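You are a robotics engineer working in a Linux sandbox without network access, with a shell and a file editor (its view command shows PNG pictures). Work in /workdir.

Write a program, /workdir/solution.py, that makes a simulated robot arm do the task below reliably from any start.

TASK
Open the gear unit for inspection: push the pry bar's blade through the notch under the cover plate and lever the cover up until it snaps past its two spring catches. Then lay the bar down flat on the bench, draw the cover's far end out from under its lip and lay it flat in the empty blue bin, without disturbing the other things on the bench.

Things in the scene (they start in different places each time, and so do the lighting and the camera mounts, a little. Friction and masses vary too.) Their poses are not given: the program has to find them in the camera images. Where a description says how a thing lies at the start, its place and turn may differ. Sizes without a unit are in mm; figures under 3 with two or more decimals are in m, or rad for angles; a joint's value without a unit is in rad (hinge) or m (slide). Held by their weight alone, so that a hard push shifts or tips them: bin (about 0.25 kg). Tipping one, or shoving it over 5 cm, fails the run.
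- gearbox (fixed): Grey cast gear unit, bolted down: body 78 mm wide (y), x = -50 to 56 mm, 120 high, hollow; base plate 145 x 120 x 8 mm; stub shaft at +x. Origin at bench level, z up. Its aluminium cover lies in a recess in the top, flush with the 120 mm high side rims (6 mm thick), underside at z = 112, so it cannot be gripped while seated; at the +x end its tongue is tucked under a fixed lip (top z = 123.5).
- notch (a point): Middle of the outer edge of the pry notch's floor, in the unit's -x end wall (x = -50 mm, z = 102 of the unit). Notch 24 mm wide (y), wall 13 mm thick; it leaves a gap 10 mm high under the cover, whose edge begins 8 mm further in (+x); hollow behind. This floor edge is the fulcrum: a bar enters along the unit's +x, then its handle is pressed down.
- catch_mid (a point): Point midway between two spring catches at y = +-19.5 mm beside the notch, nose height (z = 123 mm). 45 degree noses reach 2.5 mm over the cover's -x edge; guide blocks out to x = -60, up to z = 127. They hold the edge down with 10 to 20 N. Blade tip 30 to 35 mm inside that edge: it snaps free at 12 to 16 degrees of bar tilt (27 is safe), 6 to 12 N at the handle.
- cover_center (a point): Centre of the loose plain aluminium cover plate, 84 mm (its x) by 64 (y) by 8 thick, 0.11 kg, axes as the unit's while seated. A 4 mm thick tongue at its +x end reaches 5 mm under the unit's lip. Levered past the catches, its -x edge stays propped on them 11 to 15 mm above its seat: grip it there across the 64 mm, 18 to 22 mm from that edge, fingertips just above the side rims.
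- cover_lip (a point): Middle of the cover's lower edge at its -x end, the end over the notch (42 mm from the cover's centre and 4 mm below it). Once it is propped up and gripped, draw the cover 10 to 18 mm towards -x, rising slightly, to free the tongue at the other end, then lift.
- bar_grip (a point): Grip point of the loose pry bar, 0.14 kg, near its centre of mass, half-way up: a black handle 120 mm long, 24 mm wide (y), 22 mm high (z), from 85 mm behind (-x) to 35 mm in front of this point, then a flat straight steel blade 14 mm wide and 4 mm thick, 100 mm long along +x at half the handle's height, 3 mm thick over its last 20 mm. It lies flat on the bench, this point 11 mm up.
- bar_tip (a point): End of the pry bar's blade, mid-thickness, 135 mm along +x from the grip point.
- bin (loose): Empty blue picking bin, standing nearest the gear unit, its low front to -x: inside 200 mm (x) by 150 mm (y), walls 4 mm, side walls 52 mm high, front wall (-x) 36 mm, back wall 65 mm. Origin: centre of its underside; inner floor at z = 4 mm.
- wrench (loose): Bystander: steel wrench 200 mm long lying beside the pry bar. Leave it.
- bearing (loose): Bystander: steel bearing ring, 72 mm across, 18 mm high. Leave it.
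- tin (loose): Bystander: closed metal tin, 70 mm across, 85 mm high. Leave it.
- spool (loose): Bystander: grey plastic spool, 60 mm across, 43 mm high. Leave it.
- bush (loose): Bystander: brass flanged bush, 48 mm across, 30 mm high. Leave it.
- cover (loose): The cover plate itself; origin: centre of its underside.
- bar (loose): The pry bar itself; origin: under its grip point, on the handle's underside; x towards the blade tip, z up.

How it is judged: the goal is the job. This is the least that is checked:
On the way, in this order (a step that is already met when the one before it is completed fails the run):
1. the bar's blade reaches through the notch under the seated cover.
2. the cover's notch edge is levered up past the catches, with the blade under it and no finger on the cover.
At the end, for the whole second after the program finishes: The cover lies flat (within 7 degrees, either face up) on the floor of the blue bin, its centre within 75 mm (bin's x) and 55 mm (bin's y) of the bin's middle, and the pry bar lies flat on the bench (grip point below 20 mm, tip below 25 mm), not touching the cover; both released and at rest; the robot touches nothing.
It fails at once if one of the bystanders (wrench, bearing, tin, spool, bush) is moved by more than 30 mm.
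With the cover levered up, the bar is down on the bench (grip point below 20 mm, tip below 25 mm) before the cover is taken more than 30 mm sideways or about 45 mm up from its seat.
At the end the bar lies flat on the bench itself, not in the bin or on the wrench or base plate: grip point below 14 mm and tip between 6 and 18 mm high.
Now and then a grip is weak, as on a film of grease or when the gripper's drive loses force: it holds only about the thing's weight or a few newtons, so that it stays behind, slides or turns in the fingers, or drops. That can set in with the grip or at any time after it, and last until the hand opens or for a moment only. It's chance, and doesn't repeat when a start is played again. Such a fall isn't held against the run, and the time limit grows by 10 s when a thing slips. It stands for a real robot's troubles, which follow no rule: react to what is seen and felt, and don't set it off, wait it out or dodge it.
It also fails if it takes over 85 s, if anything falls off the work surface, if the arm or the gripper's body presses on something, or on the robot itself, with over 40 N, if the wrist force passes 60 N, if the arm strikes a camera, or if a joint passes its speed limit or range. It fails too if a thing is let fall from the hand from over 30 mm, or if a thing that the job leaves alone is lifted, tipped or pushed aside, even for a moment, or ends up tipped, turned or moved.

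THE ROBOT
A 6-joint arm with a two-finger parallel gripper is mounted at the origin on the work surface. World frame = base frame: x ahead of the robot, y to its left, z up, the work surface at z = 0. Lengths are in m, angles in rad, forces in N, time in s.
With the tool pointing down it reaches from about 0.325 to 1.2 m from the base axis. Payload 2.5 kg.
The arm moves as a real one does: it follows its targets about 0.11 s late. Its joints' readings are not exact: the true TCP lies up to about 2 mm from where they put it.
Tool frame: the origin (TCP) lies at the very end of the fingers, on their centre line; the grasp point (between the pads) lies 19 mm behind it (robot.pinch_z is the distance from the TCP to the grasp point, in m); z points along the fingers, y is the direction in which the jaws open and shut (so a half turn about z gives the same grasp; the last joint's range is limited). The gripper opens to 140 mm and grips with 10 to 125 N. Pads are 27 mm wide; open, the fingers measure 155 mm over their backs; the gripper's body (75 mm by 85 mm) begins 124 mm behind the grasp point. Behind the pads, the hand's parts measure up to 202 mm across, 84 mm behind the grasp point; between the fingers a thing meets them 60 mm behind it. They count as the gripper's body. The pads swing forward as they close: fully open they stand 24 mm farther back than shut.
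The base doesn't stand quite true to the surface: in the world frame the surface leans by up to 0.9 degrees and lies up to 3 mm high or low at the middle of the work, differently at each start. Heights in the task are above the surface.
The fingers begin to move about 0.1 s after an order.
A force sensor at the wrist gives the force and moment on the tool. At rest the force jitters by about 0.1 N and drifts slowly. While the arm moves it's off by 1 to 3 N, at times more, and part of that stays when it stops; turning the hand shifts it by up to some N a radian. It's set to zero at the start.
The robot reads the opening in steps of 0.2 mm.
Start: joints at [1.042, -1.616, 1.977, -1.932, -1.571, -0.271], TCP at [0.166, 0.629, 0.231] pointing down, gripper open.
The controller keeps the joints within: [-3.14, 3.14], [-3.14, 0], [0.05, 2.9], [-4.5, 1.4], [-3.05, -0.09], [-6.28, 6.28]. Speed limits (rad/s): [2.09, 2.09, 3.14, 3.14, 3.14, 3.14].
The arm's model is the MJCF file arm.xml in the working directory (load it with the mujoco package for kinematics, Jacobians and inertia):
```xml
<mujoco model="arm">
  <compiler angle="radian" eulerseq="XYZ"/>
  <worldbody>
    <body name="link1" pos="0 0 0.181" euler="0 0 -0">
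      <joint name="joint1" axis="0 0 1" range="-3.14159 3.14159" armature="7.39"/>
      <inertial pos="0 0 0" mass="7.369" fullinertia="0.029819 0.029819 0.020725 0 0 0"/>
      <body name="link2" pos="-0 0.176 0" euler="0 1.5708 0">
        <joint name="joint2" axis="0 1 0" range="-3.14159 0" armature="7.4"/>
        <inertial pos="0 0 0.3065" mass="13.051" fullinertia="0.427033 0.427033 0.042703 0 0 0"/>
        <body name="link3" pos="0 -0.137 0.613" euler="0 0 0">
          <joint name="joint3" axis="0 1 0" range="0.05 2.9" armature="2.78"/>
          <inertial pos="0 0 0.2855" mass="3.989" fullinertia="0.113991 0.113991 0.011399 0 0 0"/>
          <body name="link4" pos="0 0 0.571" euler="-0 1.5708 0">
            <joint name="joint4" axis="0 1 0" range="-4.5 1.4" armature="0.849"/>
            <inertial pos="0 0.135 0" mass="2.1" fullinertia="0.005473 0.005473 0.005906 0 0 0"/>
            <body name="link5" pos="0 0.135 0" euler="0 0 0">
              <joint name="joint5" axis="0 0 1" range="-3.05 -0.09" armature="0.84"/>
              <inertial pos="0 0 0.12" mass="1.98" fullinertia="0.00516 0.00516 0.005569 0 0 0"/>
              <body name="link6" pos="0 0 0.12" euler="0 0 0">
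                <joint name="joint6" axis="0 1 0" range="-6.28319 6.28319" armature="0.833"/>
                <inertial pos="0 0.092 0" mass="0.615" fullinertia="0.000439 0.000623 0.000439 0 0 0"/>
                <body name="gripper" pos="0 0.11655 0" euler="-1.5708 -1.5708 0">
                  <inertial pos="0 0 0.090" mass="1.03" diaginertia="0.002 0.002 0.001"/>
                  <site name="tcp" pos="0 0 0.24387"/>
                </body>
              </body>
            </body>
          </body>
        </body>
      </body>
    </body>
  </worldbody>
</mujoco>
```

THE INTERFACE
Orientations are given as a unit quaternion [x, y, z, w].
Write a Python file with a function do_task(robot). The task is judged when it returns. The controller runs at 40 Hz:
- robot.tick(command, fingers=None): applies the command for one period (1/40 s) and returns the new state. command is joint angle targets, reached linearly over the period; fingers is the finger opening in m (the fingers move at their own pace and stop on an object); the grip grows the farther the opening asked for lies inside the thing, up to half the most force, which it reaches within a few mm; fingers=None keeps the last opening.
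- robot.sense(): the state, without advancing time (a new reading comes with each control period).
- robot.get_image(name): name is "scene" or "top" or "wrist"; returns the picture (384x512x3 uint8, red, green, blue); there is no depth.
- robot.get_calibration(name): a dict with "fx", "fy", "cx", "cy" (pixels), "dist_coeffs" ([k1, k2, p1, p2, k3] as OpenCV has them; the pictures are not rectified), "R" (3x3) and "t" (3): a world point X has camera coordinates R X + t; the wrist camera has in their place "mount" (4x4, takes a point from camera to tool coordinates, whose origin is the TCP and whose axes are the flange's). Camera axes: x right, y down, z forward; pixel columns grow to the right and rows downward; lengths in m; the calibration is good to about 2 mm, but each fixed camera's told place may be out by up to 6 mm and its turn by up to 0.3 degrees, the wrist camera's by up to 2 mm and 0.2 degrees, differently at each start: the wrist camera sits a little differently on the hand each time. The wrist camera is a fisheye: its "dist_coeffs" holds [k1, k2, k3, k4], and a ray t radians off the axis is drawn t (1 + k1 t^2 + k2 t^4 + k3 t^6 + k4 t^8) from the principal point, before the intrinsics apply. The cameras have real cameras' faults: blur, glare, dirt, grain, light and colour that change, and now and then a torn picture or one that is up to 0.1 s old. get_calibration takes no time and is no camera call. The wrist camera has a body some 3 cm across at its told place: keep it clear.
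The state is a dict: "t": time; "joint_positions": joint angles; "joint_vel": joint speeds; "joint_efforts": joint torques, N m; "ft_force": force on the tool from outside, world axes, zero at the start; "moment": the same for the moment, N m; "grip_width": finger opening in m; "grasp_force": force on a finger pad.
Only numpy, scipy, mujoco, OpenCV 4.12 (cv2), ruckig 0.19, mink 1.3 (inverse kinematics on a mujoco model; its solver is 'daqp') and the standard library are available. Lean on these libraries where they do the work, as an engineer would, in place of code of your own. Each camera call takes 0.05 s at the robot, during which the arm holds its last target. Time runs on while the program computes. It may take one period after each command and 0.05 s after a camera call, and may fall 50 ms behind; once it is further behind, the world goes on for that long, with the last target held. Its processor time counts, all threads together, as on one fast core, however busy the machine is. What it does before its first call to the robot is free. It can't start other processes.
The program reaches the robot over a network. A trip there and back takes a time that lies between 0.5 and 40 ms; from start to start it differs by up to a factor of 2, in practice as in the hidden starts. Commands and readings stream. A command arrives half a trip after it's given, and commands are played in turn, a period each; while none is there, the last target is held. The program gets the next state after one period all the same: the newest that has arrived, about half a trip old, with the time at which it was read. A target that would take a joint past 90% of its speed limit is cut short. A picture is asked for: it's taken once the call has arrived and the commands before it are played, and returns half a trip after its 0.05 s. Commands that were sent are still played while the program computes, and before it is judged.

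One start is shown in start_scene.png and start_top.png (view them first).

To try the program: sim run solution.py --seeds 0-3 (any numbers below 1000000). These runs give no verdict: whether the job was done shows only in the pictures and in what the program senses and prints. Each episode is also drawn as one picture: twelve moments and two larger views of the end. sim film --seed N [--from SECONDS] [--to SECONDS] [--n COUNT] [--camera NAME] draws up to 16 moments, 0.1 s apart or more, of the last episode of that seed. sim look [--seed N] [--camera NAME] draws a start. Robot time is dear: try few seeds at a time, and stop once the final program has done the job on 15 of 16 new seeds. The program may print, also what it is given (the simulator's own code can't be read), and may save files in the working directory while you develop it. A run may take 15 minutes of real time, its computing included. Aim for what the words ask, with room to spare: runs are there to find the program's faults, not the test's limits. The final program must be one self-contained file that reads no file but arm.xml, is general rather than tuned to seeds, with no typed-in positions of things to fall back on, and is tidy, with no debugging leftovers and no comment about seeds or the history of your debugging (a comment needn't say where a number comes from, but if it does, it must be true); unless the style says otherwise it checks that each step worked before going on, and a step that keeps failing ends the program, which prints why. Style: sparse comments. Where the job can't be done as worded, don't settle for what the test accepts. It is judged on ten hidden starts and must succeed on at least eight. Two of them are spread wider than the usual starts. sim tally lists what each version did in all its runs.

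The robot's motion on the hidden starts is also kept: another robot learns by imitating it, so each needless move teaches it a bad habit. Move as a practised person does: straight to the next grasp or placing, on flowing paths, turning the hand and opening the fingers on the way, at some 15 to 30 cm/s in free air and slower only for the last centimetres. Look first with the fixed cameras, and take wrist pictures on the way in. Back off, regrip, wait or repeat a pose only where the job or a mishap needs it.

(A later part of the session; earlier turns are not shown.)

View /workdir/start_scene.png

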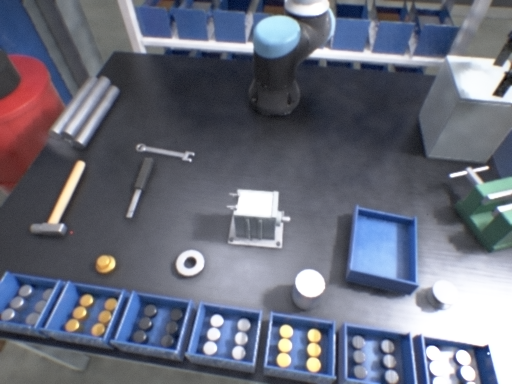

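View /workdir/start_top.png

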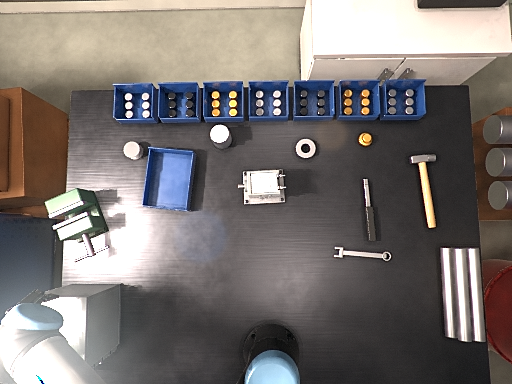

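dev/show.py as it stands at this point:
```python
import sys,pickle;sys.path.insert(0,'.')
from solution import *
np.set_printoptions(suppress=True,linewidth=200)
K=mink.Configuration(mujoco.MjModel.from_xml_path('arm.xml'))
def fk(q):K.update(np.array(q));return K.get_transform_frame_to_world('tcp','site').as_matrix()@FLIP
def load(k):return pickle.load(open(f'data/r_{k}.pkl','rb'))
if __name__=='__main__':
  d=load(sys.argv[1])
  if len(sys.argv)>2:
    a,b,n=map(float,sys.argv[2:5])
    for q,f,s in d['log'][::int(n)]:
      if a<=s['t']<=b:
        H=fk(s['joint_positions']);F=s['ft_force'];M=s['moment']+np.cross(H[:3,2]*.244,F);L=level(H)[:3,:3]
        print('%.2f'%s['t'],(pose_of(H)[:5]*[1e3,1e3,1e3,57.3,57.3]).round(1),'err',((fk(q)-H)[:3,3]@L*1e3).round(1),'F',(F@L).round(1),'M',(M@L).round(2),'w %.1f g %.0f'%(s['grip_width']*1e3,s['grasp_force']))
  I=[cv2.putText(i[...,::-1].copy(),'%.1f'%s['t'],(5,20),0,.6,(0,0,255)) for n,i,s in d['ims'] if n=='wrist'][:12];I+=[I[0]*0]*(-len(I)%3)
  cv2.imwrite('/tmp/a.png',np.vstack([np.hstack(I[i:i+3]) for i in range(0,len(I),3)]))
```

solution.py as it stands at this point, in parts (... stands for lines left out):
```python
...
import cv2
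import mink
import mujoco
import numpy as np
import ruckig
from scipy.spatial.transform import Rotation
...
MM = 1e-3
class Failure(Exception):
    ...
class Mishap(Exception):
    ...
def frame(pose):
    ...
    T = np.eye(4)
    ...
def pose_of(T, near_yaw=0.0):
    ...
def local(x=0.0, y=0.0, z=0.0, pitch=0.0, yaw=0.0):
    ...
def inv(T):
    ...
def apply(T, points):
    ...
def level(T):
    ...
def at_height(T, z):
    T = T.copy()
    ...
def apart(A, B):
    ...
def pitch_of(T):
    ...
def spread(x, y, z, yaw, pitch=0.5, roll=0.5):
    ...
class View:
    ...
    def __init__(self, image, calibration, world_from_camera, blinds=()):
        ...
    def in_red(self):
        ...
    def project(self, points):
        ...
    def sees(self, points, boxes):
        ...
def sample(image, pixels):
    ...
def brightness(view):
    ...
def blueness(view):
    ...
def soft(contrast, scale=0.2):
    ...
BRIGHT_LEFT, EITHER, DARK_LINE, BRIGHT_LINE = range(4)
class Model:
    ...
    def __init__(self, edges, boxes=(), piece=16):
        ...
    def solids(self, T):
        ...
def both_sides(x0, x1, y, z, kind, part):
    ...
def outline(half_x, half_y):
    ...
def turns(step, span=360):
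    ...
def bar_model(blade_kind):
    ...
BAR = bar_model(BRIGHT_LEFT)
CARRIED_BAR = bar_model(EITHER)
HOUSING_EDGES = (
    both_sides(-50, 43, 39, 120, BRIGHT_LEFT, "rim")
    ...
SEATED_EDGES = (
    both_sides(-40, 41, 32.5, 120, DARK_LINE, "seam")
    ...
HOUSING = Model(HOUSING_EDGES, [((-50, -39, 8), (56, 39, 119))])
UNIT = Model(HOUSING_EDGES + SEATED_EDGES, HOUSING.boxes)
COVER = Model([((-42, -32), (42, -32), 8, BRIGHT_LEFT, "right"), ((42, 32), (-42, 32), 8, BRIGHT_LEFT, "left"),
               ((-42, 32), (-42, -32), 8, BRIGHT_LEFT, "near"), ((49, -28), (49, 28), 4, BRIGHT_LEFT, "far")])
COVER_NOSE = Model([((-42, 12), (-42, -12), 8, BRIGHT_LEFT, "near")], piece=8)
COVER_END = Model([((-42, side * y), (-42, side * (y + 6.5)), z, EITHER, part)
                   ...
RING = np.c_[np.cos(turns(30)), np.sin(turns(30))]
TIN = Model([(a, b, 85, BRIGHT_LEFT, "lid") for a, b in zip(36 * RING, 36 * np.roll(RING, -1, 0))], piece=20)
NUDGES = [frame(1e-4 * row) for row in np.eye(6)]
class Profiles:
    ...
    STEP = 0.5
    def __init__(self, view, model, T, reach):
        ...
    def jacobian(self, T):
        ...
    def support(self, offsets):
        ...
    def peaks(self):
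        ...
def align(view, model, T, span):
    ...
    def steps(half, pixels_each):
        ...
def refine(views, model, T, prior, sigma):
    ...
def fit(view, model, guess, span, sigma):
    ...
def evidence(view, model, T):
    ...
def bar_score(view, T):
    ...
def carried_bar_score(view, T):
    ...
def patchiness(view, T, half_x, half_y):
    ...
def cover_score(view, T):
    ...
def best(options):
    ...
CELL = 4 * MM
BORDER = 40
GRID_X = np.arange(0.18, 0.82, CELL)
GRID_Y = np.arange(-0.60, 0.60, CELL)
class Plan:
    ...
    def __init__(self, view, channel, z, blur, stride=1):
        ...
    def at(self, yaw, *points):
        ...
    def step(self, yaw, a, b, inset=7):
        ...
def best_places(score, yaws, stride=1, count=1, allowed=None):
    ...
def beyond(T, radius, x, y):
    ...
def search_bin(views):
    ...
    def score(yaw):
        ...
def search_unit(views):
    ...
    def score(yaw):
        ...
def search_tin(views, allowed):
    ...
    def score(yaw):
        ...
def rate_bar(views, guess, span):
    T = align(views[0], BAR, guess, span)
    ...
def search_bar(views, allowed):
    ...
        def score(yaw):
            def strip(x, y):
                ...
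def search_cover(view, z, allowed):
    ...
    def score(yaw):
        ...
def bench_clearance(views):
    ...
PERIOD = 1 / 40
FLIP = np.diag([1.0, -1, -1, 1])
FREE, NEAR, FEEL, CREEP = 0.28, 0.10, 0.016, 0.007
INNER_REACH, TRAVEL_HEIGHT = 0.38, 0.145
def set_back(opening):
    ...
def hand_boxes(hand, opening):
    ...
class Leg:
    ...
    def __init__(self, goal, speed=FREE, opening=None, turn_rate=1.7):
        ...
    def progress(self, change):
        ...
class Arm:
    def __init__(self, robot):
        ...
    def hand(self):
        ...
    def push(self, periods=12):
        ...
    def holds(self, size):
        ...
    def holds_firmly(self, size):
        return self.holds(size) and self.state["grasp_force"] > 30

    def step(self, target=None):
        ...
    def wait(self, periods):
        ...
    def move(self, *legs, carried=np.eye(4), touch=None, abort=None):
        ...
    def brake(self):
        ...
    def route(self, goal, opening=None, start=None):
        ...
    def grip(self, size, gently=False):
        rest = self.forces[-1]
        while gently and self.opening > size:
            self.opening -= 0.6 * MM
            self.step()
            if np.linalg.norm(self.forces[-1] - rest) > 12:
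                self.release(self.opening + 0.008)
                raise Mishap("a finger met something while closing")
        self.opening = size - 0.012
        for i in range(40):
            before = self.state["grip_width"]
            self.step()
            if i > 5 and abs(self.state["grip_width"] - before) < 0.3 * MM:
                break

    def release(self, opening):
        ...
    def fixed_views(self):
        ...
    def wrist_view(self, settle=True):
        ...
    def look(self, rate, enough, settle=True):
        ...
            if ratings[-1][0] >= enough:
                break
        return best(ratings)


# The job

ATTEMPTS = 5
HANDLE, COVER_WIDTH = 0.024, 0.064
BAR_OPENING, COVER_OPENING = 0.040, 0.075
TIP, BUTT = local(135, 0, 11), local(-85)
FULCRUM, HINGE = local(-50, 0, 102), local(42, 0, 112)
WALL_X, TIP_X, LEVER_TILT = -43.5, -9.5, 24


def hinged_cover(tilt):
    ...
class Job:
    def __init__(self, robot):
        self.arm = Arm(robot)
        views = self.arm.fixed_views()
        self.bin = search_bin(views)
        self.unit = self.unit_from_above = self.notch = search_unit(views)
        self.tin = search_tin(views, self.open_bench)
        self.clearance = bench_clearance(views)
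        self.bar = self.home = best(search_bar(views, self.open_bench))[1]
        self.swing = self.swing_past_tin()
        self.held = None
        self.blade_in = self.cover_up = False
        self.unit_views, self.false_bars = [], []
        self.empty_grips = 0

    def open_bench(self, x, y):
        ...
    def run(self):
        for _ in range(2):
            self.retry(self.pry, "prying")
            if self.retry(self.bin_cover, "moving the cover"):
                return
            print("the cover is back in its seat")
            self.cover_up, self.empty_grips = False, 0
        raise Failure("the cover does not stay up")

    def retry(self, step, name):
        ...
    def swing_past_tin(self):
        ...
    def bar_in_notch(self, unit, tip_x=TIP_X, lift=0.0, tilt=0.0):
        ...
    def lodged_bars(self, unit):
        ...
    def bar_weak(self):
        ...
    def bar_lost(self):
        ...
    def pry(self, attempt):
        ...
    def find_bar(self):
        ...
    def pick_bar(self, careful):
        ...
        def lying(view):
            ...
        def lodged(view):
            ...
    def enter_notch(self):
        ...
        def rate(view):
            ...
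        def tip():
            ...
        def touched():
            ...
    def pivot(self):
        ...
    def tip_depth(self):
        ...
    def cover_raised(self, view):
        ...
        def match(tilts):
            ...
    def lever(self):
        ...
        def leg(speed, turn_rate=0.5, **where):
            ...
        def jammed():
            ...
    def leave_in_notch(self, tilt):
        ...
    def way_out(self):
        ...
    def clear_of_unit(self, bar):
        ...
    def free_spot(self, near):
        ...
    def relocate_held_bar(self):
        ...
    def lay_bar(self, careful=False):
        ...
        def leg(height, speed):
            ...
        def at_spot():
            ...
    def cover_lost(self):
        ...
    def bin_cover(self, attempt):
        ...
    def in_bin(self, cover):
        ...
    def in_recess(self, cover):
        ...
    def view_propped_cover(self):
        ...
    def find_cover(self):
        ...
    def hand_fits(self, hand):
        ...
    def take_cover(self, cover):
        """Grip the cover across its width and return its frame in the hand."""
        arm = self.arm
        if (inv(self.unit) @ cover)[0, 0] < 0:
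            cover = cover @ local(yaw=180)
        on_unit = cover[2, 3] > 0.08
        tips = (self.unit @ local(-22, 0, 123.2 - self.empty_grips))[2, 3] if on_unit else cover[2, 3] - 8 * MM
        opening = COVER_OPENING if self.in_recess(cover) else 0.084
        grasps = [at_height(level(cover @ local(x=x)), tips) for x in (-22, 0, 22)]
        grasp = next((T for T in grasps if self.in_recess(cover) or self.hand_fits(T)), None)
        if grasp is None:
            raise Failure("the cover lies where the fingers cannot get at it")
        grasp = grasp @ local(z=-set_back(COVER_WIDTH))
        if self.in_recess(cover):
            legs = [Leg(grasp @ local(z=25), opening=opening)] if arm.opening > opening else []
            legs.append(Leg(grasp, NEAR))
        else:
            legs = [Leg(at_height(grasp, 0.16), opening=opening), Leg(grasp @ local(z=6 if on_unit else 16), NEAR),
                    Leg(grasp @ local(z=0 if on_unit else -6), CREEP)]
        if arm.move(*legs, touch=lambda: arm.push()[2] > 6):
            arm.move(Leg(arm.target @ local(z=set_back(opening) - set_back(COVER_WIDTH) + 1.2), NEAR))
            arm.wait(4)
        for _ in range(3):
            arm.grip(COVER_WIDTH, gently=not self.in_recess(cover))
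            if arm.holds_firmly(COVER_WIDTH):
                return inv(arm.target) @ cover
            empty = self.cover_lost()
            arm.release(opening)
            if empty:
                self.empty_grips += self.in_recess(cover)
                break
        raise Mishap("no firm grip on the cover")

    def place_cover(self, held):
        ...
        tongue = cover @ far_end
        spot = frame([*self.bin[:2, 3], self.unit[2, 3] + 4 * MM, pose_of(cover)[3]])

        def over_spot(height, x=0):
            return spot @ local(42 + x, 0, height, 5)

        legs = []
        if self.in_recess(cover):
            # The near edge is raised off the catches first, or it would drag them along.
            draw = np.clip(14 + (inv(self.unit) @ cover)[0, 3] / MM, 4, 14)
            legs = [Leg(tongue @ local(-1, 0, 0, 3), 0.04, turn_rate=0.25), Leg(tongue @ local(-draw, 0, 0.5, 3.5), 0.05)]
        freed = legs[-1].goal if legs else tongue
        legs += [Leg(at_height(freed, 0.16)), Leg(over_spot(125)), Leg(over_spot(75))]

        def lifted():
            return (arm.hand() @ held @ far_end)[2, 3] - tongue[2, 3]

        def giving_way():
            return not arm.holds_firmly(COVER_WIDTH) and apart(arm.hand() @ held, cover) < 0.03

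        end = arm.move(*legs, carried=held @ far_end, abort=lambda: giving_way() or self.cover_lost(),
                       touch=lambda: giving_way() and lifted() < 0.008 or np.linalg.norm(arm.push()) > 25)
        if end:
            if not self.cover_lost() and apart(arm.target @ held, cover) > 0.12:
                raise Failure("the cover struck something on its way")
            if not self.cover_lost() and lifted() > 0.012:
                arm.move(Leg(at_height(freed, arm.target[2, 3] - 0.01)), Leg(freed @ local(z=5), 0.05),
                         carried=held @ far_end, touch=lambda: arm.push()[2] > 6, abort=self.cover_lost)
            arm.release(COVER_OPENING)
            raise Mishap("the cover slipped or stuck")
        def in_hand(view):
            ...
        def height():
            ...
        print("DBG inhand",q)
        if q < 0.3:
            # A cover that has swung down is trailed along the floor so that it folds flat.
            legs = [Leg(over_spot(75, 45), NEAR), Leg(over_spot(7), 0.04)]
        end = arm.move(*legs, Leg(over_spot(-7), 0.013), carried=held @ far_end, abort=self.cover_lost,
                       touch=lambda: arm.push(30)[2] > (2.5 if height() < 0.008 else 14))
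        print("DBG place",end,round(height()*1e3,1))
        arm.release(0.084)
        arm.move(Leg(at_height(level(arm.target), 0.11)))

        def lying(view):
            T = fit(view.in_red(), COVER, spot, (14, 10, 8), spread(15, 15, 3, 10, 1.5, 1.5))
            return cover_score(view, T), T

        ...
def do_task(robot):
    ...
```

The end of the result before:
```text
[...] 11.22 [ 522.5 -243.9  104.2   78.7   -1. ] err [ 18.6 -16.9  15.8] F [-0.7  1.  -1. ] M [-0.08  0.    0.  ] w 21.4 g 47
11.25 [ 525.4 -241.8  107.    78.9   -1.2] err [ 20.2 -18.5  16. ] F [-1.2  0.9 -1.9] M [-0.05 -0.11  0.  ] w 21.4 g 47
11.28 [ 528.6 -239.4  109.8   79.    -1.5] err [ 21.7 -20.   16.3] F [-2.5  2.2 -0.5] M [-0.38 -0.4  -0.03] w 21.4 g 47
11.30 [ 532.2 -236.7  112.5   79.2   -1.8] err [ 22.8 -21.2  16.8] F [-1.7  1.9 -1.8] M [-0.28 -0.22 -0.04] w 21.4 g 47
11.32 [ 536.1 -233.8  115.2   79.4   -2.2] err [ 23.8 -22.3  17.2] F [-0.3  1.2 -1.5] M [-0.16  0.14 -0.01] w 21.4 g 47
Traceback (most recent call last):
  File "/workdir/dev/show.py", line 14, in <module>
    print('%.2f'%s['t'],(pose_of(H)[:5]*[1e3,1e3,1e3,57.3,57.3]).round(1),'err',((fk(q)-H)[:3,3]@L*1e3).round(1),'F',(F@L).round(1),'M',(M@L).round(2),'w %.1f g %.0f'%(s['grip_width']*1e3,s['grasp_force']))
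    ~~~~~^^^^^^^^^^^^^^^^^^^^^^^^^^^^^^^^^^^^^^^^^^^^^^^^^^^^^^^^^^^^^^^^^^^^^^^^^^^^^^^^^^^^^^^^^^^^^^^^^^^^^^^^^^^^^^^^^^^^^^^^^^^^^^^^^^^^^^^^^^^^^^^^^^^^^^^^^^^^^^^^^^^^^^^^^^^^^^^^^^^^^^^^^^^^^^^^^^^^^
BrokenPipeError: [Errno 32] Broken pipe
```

```bash
cd /workdir && cp solution.py dev/v_before.py && python - <<'E'
s=open('solution.py').read()
def rep(a,b):
    global s
    assert s.count(a)==1,(s.count(a),a)
    s=s.replace(a,b)
rep('self.state["grasp_force"] > 30','self.state["grasp_force"] > 53')
rep('ATTEMPTS = 5','ATTEMPTS = 8')
rep('''        while gently and self.opening > size:
            self.opening -= 0.6 * MM
            self.step()
            if np.linalg.norm(self.forces[-1] - rest) > 12:
''','''        while self.opening > size:
            self.opening -= (0.6 if gently else 2.5) * MM
            self.step()
            if gently and np.linalg.norm(self.forces[-1] - rest) > 12:
''')
rep('''        self.blade_in = self.cover_up = False
''','''        self.blade_in = self.cover_up = self.cover_lifted = False
''')
rep('''self.cover_up, self.empty_grips = False, 0''','''self.cover_up, self.cover_lifted, self.empty_grips = False, False, 0''')
rep('''        opening = COVER_OPENING if self.in_recess(cover) else 0.084
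''','''        guided = self.in_recess(cover) and not self.cover_lifted
        opening = COVER_OPENING if guided else WIDE_OPENING
''')
rep('''        if self.in_recess(cover):
            legs = [Leg(grasp @ local(z=25), opening=opening)] if arm.opening > opening else []
            legs.append(Leg(grasp, NEAR))
        else:
            legs = [Leg(at_height(grasp, 0.16), opening=opening), Leg(grasp @ local(z=6 if on_unit else 16), NEAR),
                    Leg(grasp @ local(z=0 if on_unit else -6), CREEP)]
''','''        legs = [] if apart(arm.target, grasp) < 0.01 and arm.opening == opening else [
            Leg(at_height(grasp, 0.16), opening=opening)]
        if guided:
            legs.append(Leg(grasp, NEAR))
        else:
            legs += [Leg(grasp @ local(z=6 if on_unit else 16), NEAR), Leg(grasp @ local(z=0 if on_unit else -6), CREEP)]
''')
rep('gently=not self.in_recess(cover))','gently=not guided)')
rep('''            if not self.cover_lost() and lifted() > 0.012:
                arm.move(Leg(at_height(freed, arm.target[2, 3] - 0.01)), Leg(freed @ local(z=5), 0.05),
                         carried=held @ far_end, touch=lambda: arm.push()[2] > 6, abort=self.cover_lost)
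            arm.release(COVER_OPENING)
''','''            self.cover_lifted |= lifted() > 0.005
            if not self.cover_lost() and lifted() > 0.005:
                arm.move(Leg(at_height(freed, freed[2, 3] + lifted())), Leg(freed @ local(z=4), 0.05), Leg(freed, FEEL),
                         carried=held @ far_end, touch=lambda: arm.push()[2] > 6, abort=self.cover_lost)
            arm.release(WIDE_OPENING if self.cover_lifted else COVER_OPENING)
            arm.wait(6)
''')
rep('BAR_OPENING, COVER_OPENING = 0.040, 0.075','BAR_OPENING, COVER_OPENING, WIDE_OPENING = 0.040, 0.075, 0.086')
rep('arm.release(0.084)','arm.release(WIDE_OPENING)')
open('solution.py','w').write(s)
E
grep -n "cover_lifted\|0\.1))$" solution.py | tail -12; python dev/show.py 5aa7 17.5 21 3
```

```text
433:    return fit(views[0], TIN, guess, (10, 10, 0), spread(20, 20, 0.1, 0.1, 0.1, 0.1))
692:        self.blade_in = self.cover_up = self.cover_lifted = False
705:            self.cover_up, self.cover_lifted, self.empty_grips = False, False, 0
800:            T = fit(view, BAR, level(guess), (16, 14, 5), spread(15, 15, 3, 5, 0.4, 0.1))
806:                T = fit(view, CARRIED_BAR, place, (3, 5, 3), spread(3, 3, 0.5, 3, 0.3, 0.1))
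833:        seen = fit(arm.wrist_view(False), BAR, expected, (2, 3, 1), spread(2, 2, 1.5, 1, 0.4, 0.1))
852:            bar = refine([view], CARRIED_BAR, expected, expected, spread(1, 1, 0.5, 0.5, 0.5, 0.1))
1062:                arm.move(*arm.route(station, 0.1))
1097:        guided = self.in_recess(cover) and not self.cover_lifted
1153:            self.cover_lifted |= lifted() > 0.005
1157:            arm.release(WIDE_OPENING if self.cover_lifted else COVER_OPENING)
17.52 [530.1 133.3 169.4 102.3  -0.1] err [13.6 -0.3  1.5] F [ 0.  -0.7 -0.2] M [ 0.15 -0.2   0.01] w 75.0 g 0
17.60 [528.4 142.  170.4 102.4   0. ] err [ 6.6 -0.2  0.7] F [ 1.   0.3 -0.1] M [-0.1   0.03  0.01] w 75.0 g 0
17.68 [527.6 146.5 170.9 102.4   0.1] err [ 2.2 -0.   0.2] F [ 1.3 -0.4  0.4] M [0.08 0.17 0.  ] w 75.0 g 0
17.75 [527.2 148.1 171.1 102.3   0.1] err [ 0.5 -0.   0. ] F [ 0.6 -0.6 -0.5] M [0.15 0.08 0.01] w 75.0 g 0
17.90 [527.1 148.6 171.1 102.3   0.2] err [ 0.   0.  -0.2] F [-0.2 -0.6 -0.1] M [ 0.13 -0.07  0.01] w 75.0 g 0
17.98 [527.2 148.6 171.  102.3   0.2] err [ 0.   0.  -2.4] F [-0.5 -0.7 -0.1] M [ 0.14 -0.12  0.02] w 75.0 g 0
18.05 [527.3 148.6 170.  102.3   0.2] err [ 0.1  0.2 -7. ] F [ 0.1 -1.2  0.5] M [0.27 0.02 0.01] w 75.0 g 0
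18.12 [527.3 148.6 166.5 102.3   0.2] err [  0.3   0.4 -10.9] F [-0.  -0.6  1. ] M [ 0.12 -0.02  0.01] w 75.0 g 0
18.20 [527.2 148.7 160.4 102.3   0.1] err [  0.3   0.4 -12.3] F [-1.2 -0.5  0.4] M [ 0.11 -0.31  0.02] w 75.0 g 0
18.27 [527.  148.8 153.1 102.4   0.1] err [  0.2   0.3 -12.5] F [ 0.3 -1.2  0.3] M [0.3  0.07 0.01] w 75.0 g 0
18.35 [526.8 148.9 145.7 102.4   0.1] err [  0.2   0.2 -12.6] F [0.5 0.  0.9] M [-0.01  0.1   0.02] w 75.0 g 0
18.43 [526.6 149.  138.1 102.4   0.1] err [  0.2   0.2 -12.4] F [-1.  -0.4  0.9] M [ 0.1  -0.25  0.02] w 75.0 g 0
18.50 [526.5 149.1 130.8 102.4   0. ] err [  0.2   0.2 -10.4] F [ 0.  -0.6  0.4] M [0.13 0.   0.02] w 75.0 g 0
18.57 [526.3 149.2 124.3 102.4   0. ] err [ 0.1  0.  -5.9] F [-0.2 -1.4 -0.2] M [ 0.34 -0.06  0.01] w 75.0 g 0
18.65 [526.1 149.2 120.2 102.4  -0. ] err [-0.  -0.2 -1.9] F [-0.1 -1.1 -0.8] M [ 0.28 -0.04  0.01] w 75.0 g 0
18.73 [526.  149.2 118.6 102.4  -0. ] err [-0.  -0.2 -0.3] F [-0.2 -0.7 -0.3] M [ 0.17 -0.05  0.01] w 75.0 g 0
18.80 [526.2 149.2 118.3 102.4  -0. ] err [-0.  -0.1 -0. ] F [ 0.2 -0.8 -0.1] M [0.19 0.03 0.03] w 65.1 g 0
18.88 [526.7 149.3 118.8 102.4   0. ] err [ 0.   0.4 -0.5] F [1.7 0.4 7.4] M [ 0.31 -0.07 -0.01] w 60.3 g 63
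18.95 [526.7 149.3 118.8 102.4   0. ] err [-0.   0.4 -0. ] F [1.4 0.4 7. ] M [ 0.29 -0.1  -0.01] w 60.3 g 63
19.02 [526.7 149.3 118.9 102.4   0.2] err [-0.2  0.4  1. ] F [ 0.9 -0.8  3.8] M [ 0.1  -0.41 -0.07] w 60.1 g 63
19.10 [526.5 149.1 119.5 102.4   0.8] err [-0.2  0.2  1.7] F [-0.3 -0.1  2.1] M [ 0.   -0.35 -0.02] w 60.1 g 63
19.18 [526.5 148.9 120.4 102.4   1.8] err [-1.3  0.1  1.6] F [ 1.  -0.3  2. ] M [ 0.12 -0.22  0.  ] w 60.1 g 63
19.25 [526.5 148.3 121.4 102.5   2.5] err [ 0.5 -0.1 -0.6] F [ 1.5 -0.6 -0.7] M [0.16 0.12 0.  ] w 64.0 g 2
19.32 [526.5 148.5 121.3 102.5   2.4] err [ 0.3 -0.1 -0.5] F [-0.3 -1.2 -0.9] M [ 0.3  -0.15 -0.01] w 64.0 g 2
19.40 [526.4 148.7 120.9 102.4   2.2] err [ 0.1 -0.  -0.1] F [-0.1 -1.1  0.7] M [ 0.26 -0.09  0.  ] w 73.3 g 0
19.56 [526.5 148.8 120.8 102.4   2.1] err [ 0.1  0.  -0.2] F [-0.  -0.7  0.1] M [ 0.18 -0.09  0.  ] w 75.0 g 0
19.63 [526.5 148.8 120.7 102.4   2. ] err [ 0.6  0.1 -1.5] F [ 0.9 -0.3  0.8] M [0.09 0.07 0.01] w 75.0 g 0
19.71 [526.3 149.2 120.  102.4   1.4] err [ 0.5  0.1 -1.7] F [ 1.5 -0.7  1.1] M [0.15 0.24 0.01] w 75.0 g 0
19.78 [526.2 149.6 118.9 102.4   0.5] err [ 0.2  0.  -0.6] F [-0.5 -0.3  0.1] M [ 0.07 -0.07 -0.  ] w 75.0 g 0
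19.86 [526.2 149.6 118.4 102.4   0.2] err [ 0.1 -0.  -0.1] F [-0.4 -0.7 -0.1] M [ 0.16 -0.07 -0.  ] w 75.0 g 0
19.93 [526.3 149.6 118.4 102.4   0. ] err [ 0.1  0.1 -0.1] F [ 2.   3.1 15. ] M [ 0.76 -0.2   0.07] w 60.3 g 60
20.01 [526.6 149.7 118.8 102.4   0. ] err [ 0.1  0.4 -0.4] F [0.8 0.6 6.9] M [ 0.23 -0.15  0.04] w 60.1 g 63
20.08 [526.6 149.8 118.8 102.4   0. ] err [-0.1  0.4  0.3] F [0.7 0.2 5.9] M [ 0.24 -0.12  0.02] w 60.1 g 63
20.16 [526.5 149.7 119.1 102.4   0.4] err [-0.2  0.3  1.3] F [ 0.6 -0.7  2.1] M [ 0.01 -0.25 -0.03] w 60.1 g 63
20.23 [526.4 149.5 119.7 102.4   1.1] err [-0.3  0.1  1.7] F [-0.  -1.2  1.3] M [ 0.25 -0.36 -0.  ] w 60.1 g 63
20.31 [526.4 149.3 120.8 102.4   2.1] err [-2.1  0.1  1.5] F [ 0.3 -0.7  2.6] M [ 0.18 -0.45  0.01] w 60.1 g 63
20.38 [526.6 148.4 121.8 102.5   2.7] err [-4.7  0.1  1.4] F [ 0.5 -0.3  1.7] M [ 0.07 -0.44 -0.  ] w 60.1 g 63
20.46 [527.1 145.9 122.6 102.5   3. ] err [-5.8  0.   1.5] F [ 1.2 -0.1 -0.8] M [ 0.05 -0.04  0.01] w 60.1 g 63
20.53 [527.8 142.8 123.5 102.5   3.2] err [-5.4  0.1  1.3] F [ 0.7 -0.6 -0.1] M [ 0.1  -0.09  0.  ] w 60.1 g 63
20.61 [528.4 139.5 124.3 102.5   3.4] err [-2.7  0.   2.3] F [-0.2 -1.2 -1.1] M [ 0.31 -0.12 -0.01] w 60.1 g 63
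20.68 [528.7 137.7 125.4 102.5   3.5] err [-0.9 -0.2  6.4] F [ 0.5 -0.8 -1.7] M [ 0.2   0.07 -0.01] w 60.1 g 63
20.76 [528.6 137.1 128.5 102.5   3.5] err [-0.3 -0.3 12.1] F [ 0.3  0.1 -2.8] M [-0.01 -0.02  0.01] w 60.1 g 63
20.83 [528.6 136.9 134.9 102.5   3.5] err [-0.1 -0.4 16.2] F [-0.4 -1.4 -2. ] M [ 0.37 -0.22 -0.01] w 60.1 g 63
20.91 [528.7 136.9 144.  102.5   3.5] err [ 0.3 -0.1 16.9] F [-0.3 -1.1 -0.9] M [ 0.26 -0.21 -0.  ] w 60.1 g 63
20.98 [528.8 137.1 154.  102.5   3.5] err [ 2.4  1.1 13.6] F [-1.1  0.1 -0.2] M [-0.05 -0.36  0.01] w 60.1 g 63
```

```bash
cd /workdir && python - <<'E'
s=open('solution.py').read()
a='''        legs = [] if apart(arm.target, grasp) < 0.01 and arm.opening == opening else [
            Leg(at_height(grasp, 0.16), opening=opening)]
'''
b='''        astride = arm.opening == opening and apart(arm.target, grasp) < (0.02 if guided else 0.006)
        legs = [] if astride else [Leg(at_height(grasp, 0.16), opening=opening)]
'''
assert a in s
open('solution.py','w').write(s.replace(a,b))
E
echo '{"27c2":["lever",1.1,"weak",99,0.1],"a945":["place_cover",0.8,"weak",99,0.15]}' > dev/faults.json
sim run dev/rec.py --seeds 11; sim run dev/rec.py --seeds 15
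```

```text
seed 11: ran (31.24 s, 0.33 s of it while the program computed)
  peaks (forces smoothed over 0.04 s; joint_speed as a share of its limit): {'wrist_N': 13.54, 'joint_speed': 0.37}
  printed:
    key a945
    DBG pick 0.72 [ 1.2 -8.4  1.5 -0.3  0.   0. ]
    DBG look 0.63 0.63
    DBG touch touch [-42.5  -0.  103.6] -0.5 3.1
    DBG lever None 0.17 24
    DBG lay touch 1.0 0.03
    INJECT ['place_cover', 0.8, 'weak', 99, 0.15] 19.77
    21.8 s, moving the cover: the cover slipped or stuck
    DBG patch 0.24586565017700224
    DBG inhand 0.7877751
    DBG place touch -3.9
    DBG lying 0.86 [ 6.9 -2.6  2.5 -1.4 -0.1  0.8]
    done: the cover lies in the bin and the bar on the bench
seed 11 drawn, picture: /workdir/pics/film_68_11.png
1 run
seed 15: ran (38.4 s, 0.48 s of it while the program computed)
  peaks (forces smoothed over 0.04 s; joint_speed as a share of its limit): {'wrist_N': 13.18, 'joint_speed': 0.52}
  printed:
    key 27c2
    DBG pick 0.8 [ 4.3  4.6 -2.5  0.7  0.   0. ]
    DBG look 0.66 0.66
    DBG touch abort [-57.2   0.5 129. ] 1.4 -1.6
    11.7 s, prying: the tip did not find the notch floor
    DBG lay touch 9.8 0.0
    DBG pick 0.71 [ 2.   1.  -1.5 -0.   0.   0. ]
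    16.0 s, prying: the grip on the bar gave way
    DBG pick 0.75 [-1.2  0.3  2.8  0.2  0.   0. ]
    17.3 s, prying: the grip on the bar gave way
    DBG pick 0.75 [-0.2  0.3  0.2  0.2  0.   0. ]
    DBG look 0.68 0.68
    DBG touch touch [-43.3  -0.1 104.5] -0.9 3.0
    INJECT ['lever', 1.1, 'weak', 99, 0.1] 22.83
    DBG lever abort -0.23 8
    24.1 s, prying: the bar slipped and the cover is still seated
    DBG pick 0.75 [-0.8 -1.1 -4.3  0.9 -1.2 -0. ]
    DBG lever None 0.06 24
    DBG lay touch 2.5 0.015
    DBG inhand 0.81213087
    DBG place touch 0.9
    DBG lying 0.88 [ 1.5  1.2  4.7 -0.5 -0.7  0.9]
    done: the cover lies in the bin and the bar on the bench
seed 15 drawn, picture: /workdir/pics/film_69_15.png
1 run
```

```bash
cd /workdir && python dev/show.py 27c2 10.3 19 3 | cut -c1-140
```

View /workdir/pics/film_69_15.png

```text
10.41 [490.2  95.5 180.8  70.8 -12.1] err [-0.  -0.1 -0. ] F [ 0.1  0.1 -0.6] M [-0.03  0.56 -0.01] w 20.3 g 61
10.48 [490.2  95.5 180.8  70.8 -12.1] err [-0.3 -0.1 -1.5] F [ 0.1  0.1 -0.5] M [-0.03  0.59 -0.01] w 20.3 g 61
10.56 [490.2  95.4 180.3  70.8 -12. ] err [-1.1  0.1 -6.1] F [0.1 0.3 0.1] M [-0.06  0.61 -0.02] w 20.3 g 61
10.63 [490.2  94.9 178.   70.7 -11.6] err [ -2.3   0.3 -13.2] F [0.4 0.6 0.1] M [-0.15  0.68 -0.03] w 20.3 g 61
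10.71 [489.8  93.8 172.2  70.7 -10.5] err [ -3.4   0.5 -19.6] F [-0.2 -0.5  0.7] M [0.13 0.51 0.03] w 20.3 g 61
10.78 [489.1  92.2 162.7  70.6  -8.7] err [ -4.    0.5 -22.8] F [0.1 0.1 0. ] M [-0.01  0.45  0.  ] w 20.3 g 61
10.86 [488.1  90.3 151.   70.6  -6.6] err [ -3.9   0.4 -22.1] F [ 0.2 -0.4 -1. ] M [0.1  0.35 0.  ] w 20.3 g 61
10.93 [487.1  88.5 138.9  70.5  -4.4] err [ -3.1   0.2 -17.5] F [-0.3 -0.3 -1.9] M [ 0.06  0.06 -0.  ] w 20.3 g 61
11.01 [486.2  86.9 128.6  70.5  -2.6] err [ -2.   -0.1 -10.7] F [ 1.9  0.3 -2.3] M [-0.09  0.48  0.02] w 23.2 g 12
11.08 [485.6  85.9 121.8  70.5  -1.4] err [-1.  -0.3 -4.7] F [ 1.   0.8 -1.8] M [-0.2   0.23 -0.  ] w 19.2 g 67
11.16 [485.3  85.3 118.3  70.4  -0.7] err [-0.9 -0.4 -1.2] F [ 0.8  0.5 -0.8] M [-0.14  0.17  0.  ] w 19.2 g 67
11.23 [485.3  85.  117.3  70.4  -0.5] err [-3.9 -0.3  0.3] F [ 0.6 -0.  -0.3] M [-0.01  0.07  0.  ] w 19.2 g 67
11.31 [484.9  83.6 117.2  70.4  -0.4] err [-9.  -0.2  1.1] F [ 0.8 -0.2 -0.4] M [ 0.06  0.04 -0.01] w 19.2 g 67
11.38 [483.6  79.8 117.6  70.4  -0.4] err [-12.5  -0.2   1.6] F [ 0.1 -0.9 -1.5] M [ 0.21 -0.11  0.01] w 19.2 g 67
11.46 [481.6  74.  118.3  70.4  -0.4] err [-13.7  -0.1   1.7] F [-0.3 -0.4 -0.5] M [ 0.08 -0.12  0.01] w 19.2 g 67
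11.53 [479.3  67.3 119.2  70.4  -0.4] err [-13.9  -0.1   1.7] F [ 0.7  0.  -0.5] M [-0.03  0.18  0.02] w 19.2 g 67
11.61 [476.8  60.3 120.1  70.4  -0.4] err [-11.9  -0.1   1.5] F [ 0.5 -0.6 -0.1] M [0.13 0.18 0.01] w 19.2 g 67
11.68 [474.6  54.  120.9  70.4  -0.4] err [-7.1 -0.1  0.9] F [-1.2 -0.3 -0.2] M [ 0.05 -0.18  0.01] w 19.2 g 67
11.76 [473.1  49.7 121.4  70.4  -0.4] err [-2.7 -0.1  0.4] F [-0.9 -0.5  0.2] M [ 0.12 -0.07 -0.01] w 19.2 g 67
11.83 [472.4  47.8 121.7  70.4  -0.4] err [-0.7 -0.   0.1] F [-0.2 -0.3 -0.4] M [0.07 0.03 0.  ] w 19.2 g 67
11.91 [472.2  47.3 121.7  70.4  -0.4] err [-0.1 -0.1  0.1] F [-0.2  0.1 -0.5] M [-0.03 -0.03 -0.01] w 19.2 g 67
12.23 [472.1  47.2 121.7  70.4  -0.4] err [-0.  -0.1 -0.6] F [-0.1 -0.1 -0.6] M [ 0.01 -0.01  0.01] w 19.2 g 67
12.31 [472.2  47.2 121.6  70.4  -0.4] err [-0.1 -0.1 -4.4] F [-0.2  0.3 -0. ] M [-0.07 -0.05  0.  ] w 19.2 g 67
12.38 [472.3  47.1 120.1  70.4  -0.6] err [ -0.3   0.1 -10.7] F [ 0.4 -0.3  0.5] M [ 0.06  0.05 -0.  ] w 19.2 g 67
12.46 [472.3  47.  115.4  70.4  -1. ] err [ -0.4   0.2 -14.9] F [0.5 0.5 0.3] M [-0.14  0.11  0.  ] w 19.2 g 67
12.53 [472.3  46.9 108.1  70.4  -1.7] err [ -0.4   0.2 -16.4] F [-0.1 -0.5 -0.1] M [0.09 0.03 0.01] w 19.2 g 67
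12.61 [472.1  46.7  99.5  70.4  -2.5] err [ -0.3   0.1 -16.7] F [-0.1  0.7 -1. ] M [-0.17  0.06 -0.  ] w 19.2 g 67
12.68 [472.   46.5  90.7  70.4  -3.3] err [ -0.3   0.  -16.7] F [ 0.5  0.5 -0.9] M [-0.13  0.24  0.02] w 19.2 g 67
12.76 [471.9  46.4  81.8  70.4  -4.2] err [ -0.2  -0.  -16.7] F [ 1.3 -0.1 -1.1] M [ 0.03  0.47 -0.01] w 19.2 g 67
12.83 [471.8  46.3  73.   70.4  -5. ] err [ -0.2  -0.  -16.7] F [ 0.7  0.1 -1. ] M [-0.03  0.38  0.  ] w 19.2 g 67
12.91 [471.8  46.2  64.1  70.4  -5.8] err [ -0.1  -0.  -16.7] F [-0.2 -0.2 -1.8] M [ 0.06  0.17 -0.01] w 19.2 g 67
12.98 [471.8  46.1  55.2  70.4  -6.7] err [ -0.1  -0.  -16.6] F [-0.1 -0.1 -1.1] M [0.01 0.26 0.01] w 19.2 g 67
13.06 [471.7  46.   46.4  70.5  -7.5] err [ -0.1  -0.  -14.5] F [-0.  -0.3 -0. ] M [0.08 0.35 0.  ] w 19.2 g 67
13.13 [471.6  46.   38.2  70.5  -8.2] err [-0.  -0.1 -8.9] F [-0.4  0.1 -0.6] M [-0.04  0.32  0.  ] w 19.2 g 67
13.21 [471.5  46.   32.4  70.4  -8.8] err [ 0.  -0.3 -3.8] F [-0.5 -0.5 -1. ] M [0.13 0.31 0.02] w 19.2 g 67
13.28 [471.4  46.   29.7  70.4  -9. ] err [ 0.1 -0.3 -1.6] F [-0.3 -0.2 -1.1] M [0.06 0.33 0.02] w 19.2 g 67
13.36 [471.5  46.   28.6  70.4  -9.1] err [ 0.1 -0.2 -1. ] F [-0.5  0.3 -0.8] M [-0.07  0.29  0.01] w 19.2 g 67
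13.43 [471.6  46.   27.9  70.5  -9.1] err [ 0.  -0.2 -0.9] F [-0.2  0.  -0.5] M [0.   0.35 0.01] w 19.2 g 67
13.51 [471.6  46.   27.4  70.5  -9.1] err [ 0.  -0.1 -0.9] F [ 0.4  0.2 -1. ] M [-0.04  0.48  0.  ] w 19.2 g 67
13.58 [471.6  46.   26.9  70.5  -9.1] err [ 0.  -0.1 -0.9] F [-0.1  0.5 -1. ] M [-0.12  0.36 -0.02] w 19.2 g 67
13.66 [471.6  46.   26.4  70.5  -9.1] err [ 0.  -0.1 -0.9] F [-0.2  0.3 -0.8] M [-0.06  0.34  0.01] w 19.2 g 67
13.73 [471.6  46.   25.8  70.5  -9.1] err [ 0.  -0.1 -0.9] F [-0.1  0.4 -1.2] M [-0.1   0.35 -0.01] w 19.2 g 67
13.81 [471.6  46.   25.3  70.5  -9.1] err [ 0.  -0.1 -0.9] F [-0.5 -0.1 -0.6] M [0.03 0.29 0.01] w 19.2 g 67
13.88 [471.6  46.   24.8  70.5  -9.1] err [ 0.  -0.1 -0.9] F [-0.2  0.2 -1. ] M [-0.04  0.32  0.01] w 19.2 g 67
13.96 [471.7  46.   24.3  70.5  -9.1] err [ 0.  -0.1 -0.9] F [0.3 0.4 0.1] M [-0.07  0.46 -0.01] w 19.2 g 67
14.03 [471.7  46.   23.8  70.5  -9.1] err [-0.  0. -1.] F [0.5 0.4 1.5] M [-0.03  0.48 -0.02] w 19.2 g 67
14.11 [471.8  45.9  23.4  70.5  -9.1] err [-0.   0.1 -1.1] F [0.6 0.6 2.6] M [-0.06  0.5  -0.02] w 19.2 g 67
14.18 [471.9  45.9  22.9  70.5  -9.1] err [-0.   0.   0.2] F [0.6 0.4 3.3] M [ 0.01  0.46 -0.01] w 19.2 g 67
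14.26 [472.   45.9  22.6  70.5  -9.1] err [-0.   0.1  0.5] F [0.5 0.4 3.6] M [-0.05  0.56  0.01] w 19.2 g 67
14.33 [472.   45.8  22.9  70.5  -9.1] err [0.1 0.1 0.1] F [-0.7  0.1  2.2] M [0.03 0.63 0.  ] w 20.1 g 54
14.51 [471.9  45.9  23.1  70.5  -9.1] err [ 0.  0. -0.] F [-0.   0.1  0.4] M [-0.03  0.38 -0.01] w 40.0 g 0
14.58 [471.9  45.9  23.1  70.5  -9.1] err [ 0.2  0.1 -1.3] F [-0.2  0.2  0.5] M [-0.02  0.36 -0.01] w 40.0 g 0
14.66 [471.9  45.9  22.7  70.5  -8.9] err [ 0.7  0.5 -5.1] F [-1.7 -0.1  0.6] M [0.03 0.16 0.02] w 40.0 g 0
14.73 [471.8  46.1  20.6  70.5  -7.4] err [ 1.3  0.8 -7.8] F [-3.  -0.7  1.1] M [ 0.17 -0.18  0.03] w 40.0 g 0
14.81 [471.5  46.6  16.7  70.5  -4.7] err [ 1.3  0.6 -6.3] F [ 0.4 -0.4  1.3] M [0.09 0.32 0.01] w 40.0 g 0
14.88 [471.2  47.4  12.8  70.6  -2. ] err [ 0.6  0.2 -3.3] F [0.8 0.5 1.2] M [-0.11  0.05 -0.  ] w 40.0 g 0
14.96 [471.2  48.1  10.7  70.7  -0.6] err [-0.  -0.1 -2.4] F [ 1.  -1.   0.2] M [0.27 0.09 0.  ] w 40.0 g 0
15.03 [471.3  48.3   9.4  70.7  -0.2] err [-0.2 -0.1 -2.3] F [ 0.4 -0.2  0.3] M [ 0.05  0.04 -0.  ] w 40.0 g 0
15.11 [471.3  48.2   8.2  70.7  -0.1] err [-0.1 -0.1 -2.3] F [ 0.3 -0.6  0.5] M [ 0.17  0.07 -0.01] w 40.0 g 0
15.18 [471.3  48.1   7.   70.7  -0. ] err [-0.1 -0.  -2.3] F [0.6 0.1 0.2] M [-0.03  0.12  0.02] w 40.0 g 0
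15.26 [471.3  48.1   5.8  70.7  -0. ] err [-0.  -0.  -1.7] F [0.  0.2 0.1] M [-0.05 -0.    0.01] w 40.0 g 0
15.33 [471.2  48.1   4.8  70.7  -0. ] err [-0.  -0.  -0.6] F [-0.  -0.2  0.3] M [ 0.04 -0.02 -0.  ] w 40.0 g 0
15.41 [471.2  48.1   4.3  70.7   0. ] err [ 0.  -0.1 -0.1] F [ 0.1 -0.2  0.7] M [0.08 0.02 0.  ] w 40.0 g 0
15.48 [471.2  48.    4.2  70.7   0. ] err [ 0. -0. -0.] F [-0.1 -0.2  0.7] M [ 0.05 -0.05 -0.01] w 40.0 g 0
15.56 [471.3  48.    4.1  70.7   0. ] err [ 0. -0.  0.] F [ 0.1 -0.2  0.6] M [ 0.06  0.   -0.01] w 36.8 g 0
15.63 [471.3  48.    4.1  70.7  -0. ] err [-0. -0.  0.] F [ 0.1 -0.1  0.6] M [ 0.04  0.03 -0.01] w 29.4 g 0
15.71 [471.4  48.    4.2  70.7   0. ] err [-0.   0.1 -0.1] F [-0.8  4.9 20.1] M [0.78 0.14 0.01] w 22.5 g 27
15.88 [471.8  47.9   4.5  70.7  -0. ] err [-0.   0.6 -0.4] F [-0.2 -0.3  3.6] M [-0.02 -0.    0.01] w 20.6 g 61
15.96 [471.7  47.9   4.5  70.7  -0. ] err [-0.   0.5  0.5] F [-0.8 -0.2 -0.3] M [-0.01 -0.2   0.01] w 22.5 g 30
16.03 [471.3  48.    4.4  70.7   0. ] err [ 0.  -0.5  0.1] F [-0.5  0.3 -0.2] M [-0.05 -0.14  0.02] w 23.6 g 7
16.11 [471.5  48.    4.5  70.7  -0. ] err [ 0.  -0.2 -0. ] F [0.  0.2 0.2] M [ 0.03 -0.    0.01] w 23.6 g 6
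16.18 [471.7  47.9   4.5  70.7  -0. ] err [ 0.  -0.1 -0. ] F [0.  0.  0.3] M [-0.02  0.    0.01] w 35.7 g 0
16.35 [471.7  47.9   4.5  70.7  -0. ] err [-0.1  0.1  0.3] F [0.  0.  0.2] M [-0.01 -0.    0.01] w 40.0 g 0
16.43 [471.7  47.8   4.5  70.7  -0. ] err [-0.5  0.4  1.2] F [0.1 0.1 0.1] M [-0.02 -0.01  0.01] w 40.0 g 0
16.50 [471.4  47.7   5.   70.7  -0. ] err [-0.8  0.5  1.7] F [ 0.1  0.6 -0.1] M [-0.15 -0.    0.  ] w 40.0 g 0
16.57 [471.1  47.4   5.8  70.8  -0. ] err [-0.5  0.3  1.2] F [-0.3 -0.1 -0. ] M [ 0.01 -0.09  0.  ] w 40.0 g 0
16.65 [470.8  47.2   6.6  70.9  -0. ] err [-0.2  0.1  0.4] F [-0.1 -0.1  0.8] M [ 0.04 -0.05 -0.01] w 40.0 g 0
16.73 [470.7  47.1   6.9  70.9  -0. ] err [-0.1  0.1  0.1] F [-0.1 -0.2  0.7] M [ 0.06 -0.05 -0.01] w 40.0 g 0
16.80 [470.6  47.    7.   70.9  -0. ] err [-0.  0.  0.] F [-0.1 -0.2  0.6] M [ 0.05 -0.05 -0.  ] w 40.0 g 0
16.88 [470.6  47.    7.   70.9   0. ] err [-0.  0. -0.] F [-0.3 -0.4  0.6] M [ 0.11 -0.09  0.01] w 36.8 g 0
16.95 [470.6  47.    7.   70.9  -0. ] err [-0.  0. -0.] F [-0.3 -0.2  0.7] M [ 0.06 -0.08 -0.02] w 29.4 g 0
17.02 [470.7  47.    7.1  70.9   0. ] err [ 0.   0.1 -0.1] F [-0.9  5.1 20.6] M [0.63 0.1  0.01] w 22.5 g 26
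17.19 [471.1  46.9   7.4  70.9  -0. ] err [-0.   0.6 -0.4] F [-0.1  0.1  7.1] M [ 0.1  -0.03 -0.  ] w 20.3 g 62
17.27 [471.1  46.9   7.4  70.9  -0. ] err [-0.   0.5  0.5] F [ 0.3 -0.6  5.3] M [-0.01  0.03 -0.02] w 20.3 g 62
17.34 [470.5  47.    7.2  70.9   0. ] err [ 0.  -0.4  0.1] F [-0.4  0.2 -0.8] M [-0.02 -0.09  0.01] w 23.6 g 7
17.42 [470.7  47.    7.6  70.9  -0. ] err [ 0.  -0.2 -0.3] F [-0.7  0.4  0.6] M [ 0.   -0.18  0.01] w 23.6 g 6
17.49 [470.9  46.9   7.4  70.9  -0. ] err [ 0.  -0.1 -0.1] F [-0.5 -0.1  0.1] M [ 0.04 -0.13  0.  ] w 29.6 g 0
17.66 [471.   46.9   7.3  70.9  -0. ] err [-0.   0.1 -0. ] F [-0.2  0.2  0.4] M [-0.05 -0.07  0.02] w 40.0 g 0
17.73 [471.   46.9   7.3  70.9  -0. ] err [-0.2  0.7 -0.1] F [-0.1  0.   0.3] M [ 0.   -0.04 -0.  ] w 40.0 g 0
17.81 [470.7  46.9   7.3  71.   -0. ] err [-0.1  0.5 -0.1] F [-0.  -0.1  0.3] M [ 0.01 -0.03  0.01] w 40.0 g 0
17.88 [470.3  47.    7.2  71.1  -0. ] err [-0.   0.2 -0. ] F [-0.   0.6  0.4] M [-0.14 -0.01  0.  ] w 40.0 g 0
17.96 [470.2  47.    7.2  71.1   0. ] err [-0.  0.  0.] F [-0.   0.3  0.6] M [-0.07 -0.02 -0.  ] w 40.0 g 0
18.03 [470.2  47.    7.2  71.1  -0. ] err [-0.  0. -0.] F [0.2 0.1 0.4] M [-0.04  0.05  0.  ] w 39.1 g 0
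18.11 [470.2  47.    7.2  71.1   0. ] err [ 0.  0. -0.] F [0.2 0.3 0.5] M [-0.06  0.03 -0.  ] w 32.0 g 0
18.18 [470.2  47.    7.2  71.1  -0. ] err [-0.  0. -0.] F [-0.1 -2.7  1.6] M [-0.13 -0.08 -0.  ] w 24.4 g 1
18.26 [470.7  46.8   7.6  71.1  -0. ] err [-0.   0.6 -0.4] F [-0.3  0.2  5.7] M [ 0.01 -0.01 -0.01] w 20.3 g 62
18.43 [470.7  46.8   7.6  71.1  -0. ] err [-0.   0.6 -0. ] F [0.1 0.2 7.1] M [ 0.06  0.03 -0.  ] w 20.3 g 62
18.51 [470.7  46.8   7.7  71.1  -0. ] err [-0.   0.5  2.5] F [-0.  -1.   2.2] M [-0.01 -0.05  0.02] w 20.3 g 61
18.58 [470.1  47.    8.3  71.1   0. ] err [ 0.  -0.1  8.7] F [-0.3  0.6 -2.1] M [-0.13 -0.1   0.  ] w 20.3 g 61
18.66 [469.8  47.1  11.5  71.1   0. ] err [ 0.  -0.4 16.9] F [ 0.3 -0.2 -2.1] M [ 0.05  0.07 -0.  ] w 20.3 g 61
18.73 [469.7  47.1  18.9  71.1   0. ] err [ 0.1 -0.5 25.8] F [ 0.1 -0.2 -1.9] M [ 0.07 -0.01  0.01] w 20.3 g 61
18.81 [469.7  47.1  30.9  71.1   0. ] err [ 0.1 -0.4 33.5] F [ 0.4  0.4 -1.8] M [-0.09  0.09 -0.01] w 20.3 g 61
18.88 [469.9  47.   47.2  71.1   0. ] err [ 0.  -0.3 38.1] F [ 1.   3.6 -3.1] M [-0.87  0.23  0.01] w 20.3 g 61
18.96 [470.2  47.   66.6  71.1   0. ] err [ 0.  -0.  38.7] F [-1.5  1.  -1.2] M [-0.24 -0.39  0.01] w 20.3 g 61
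```

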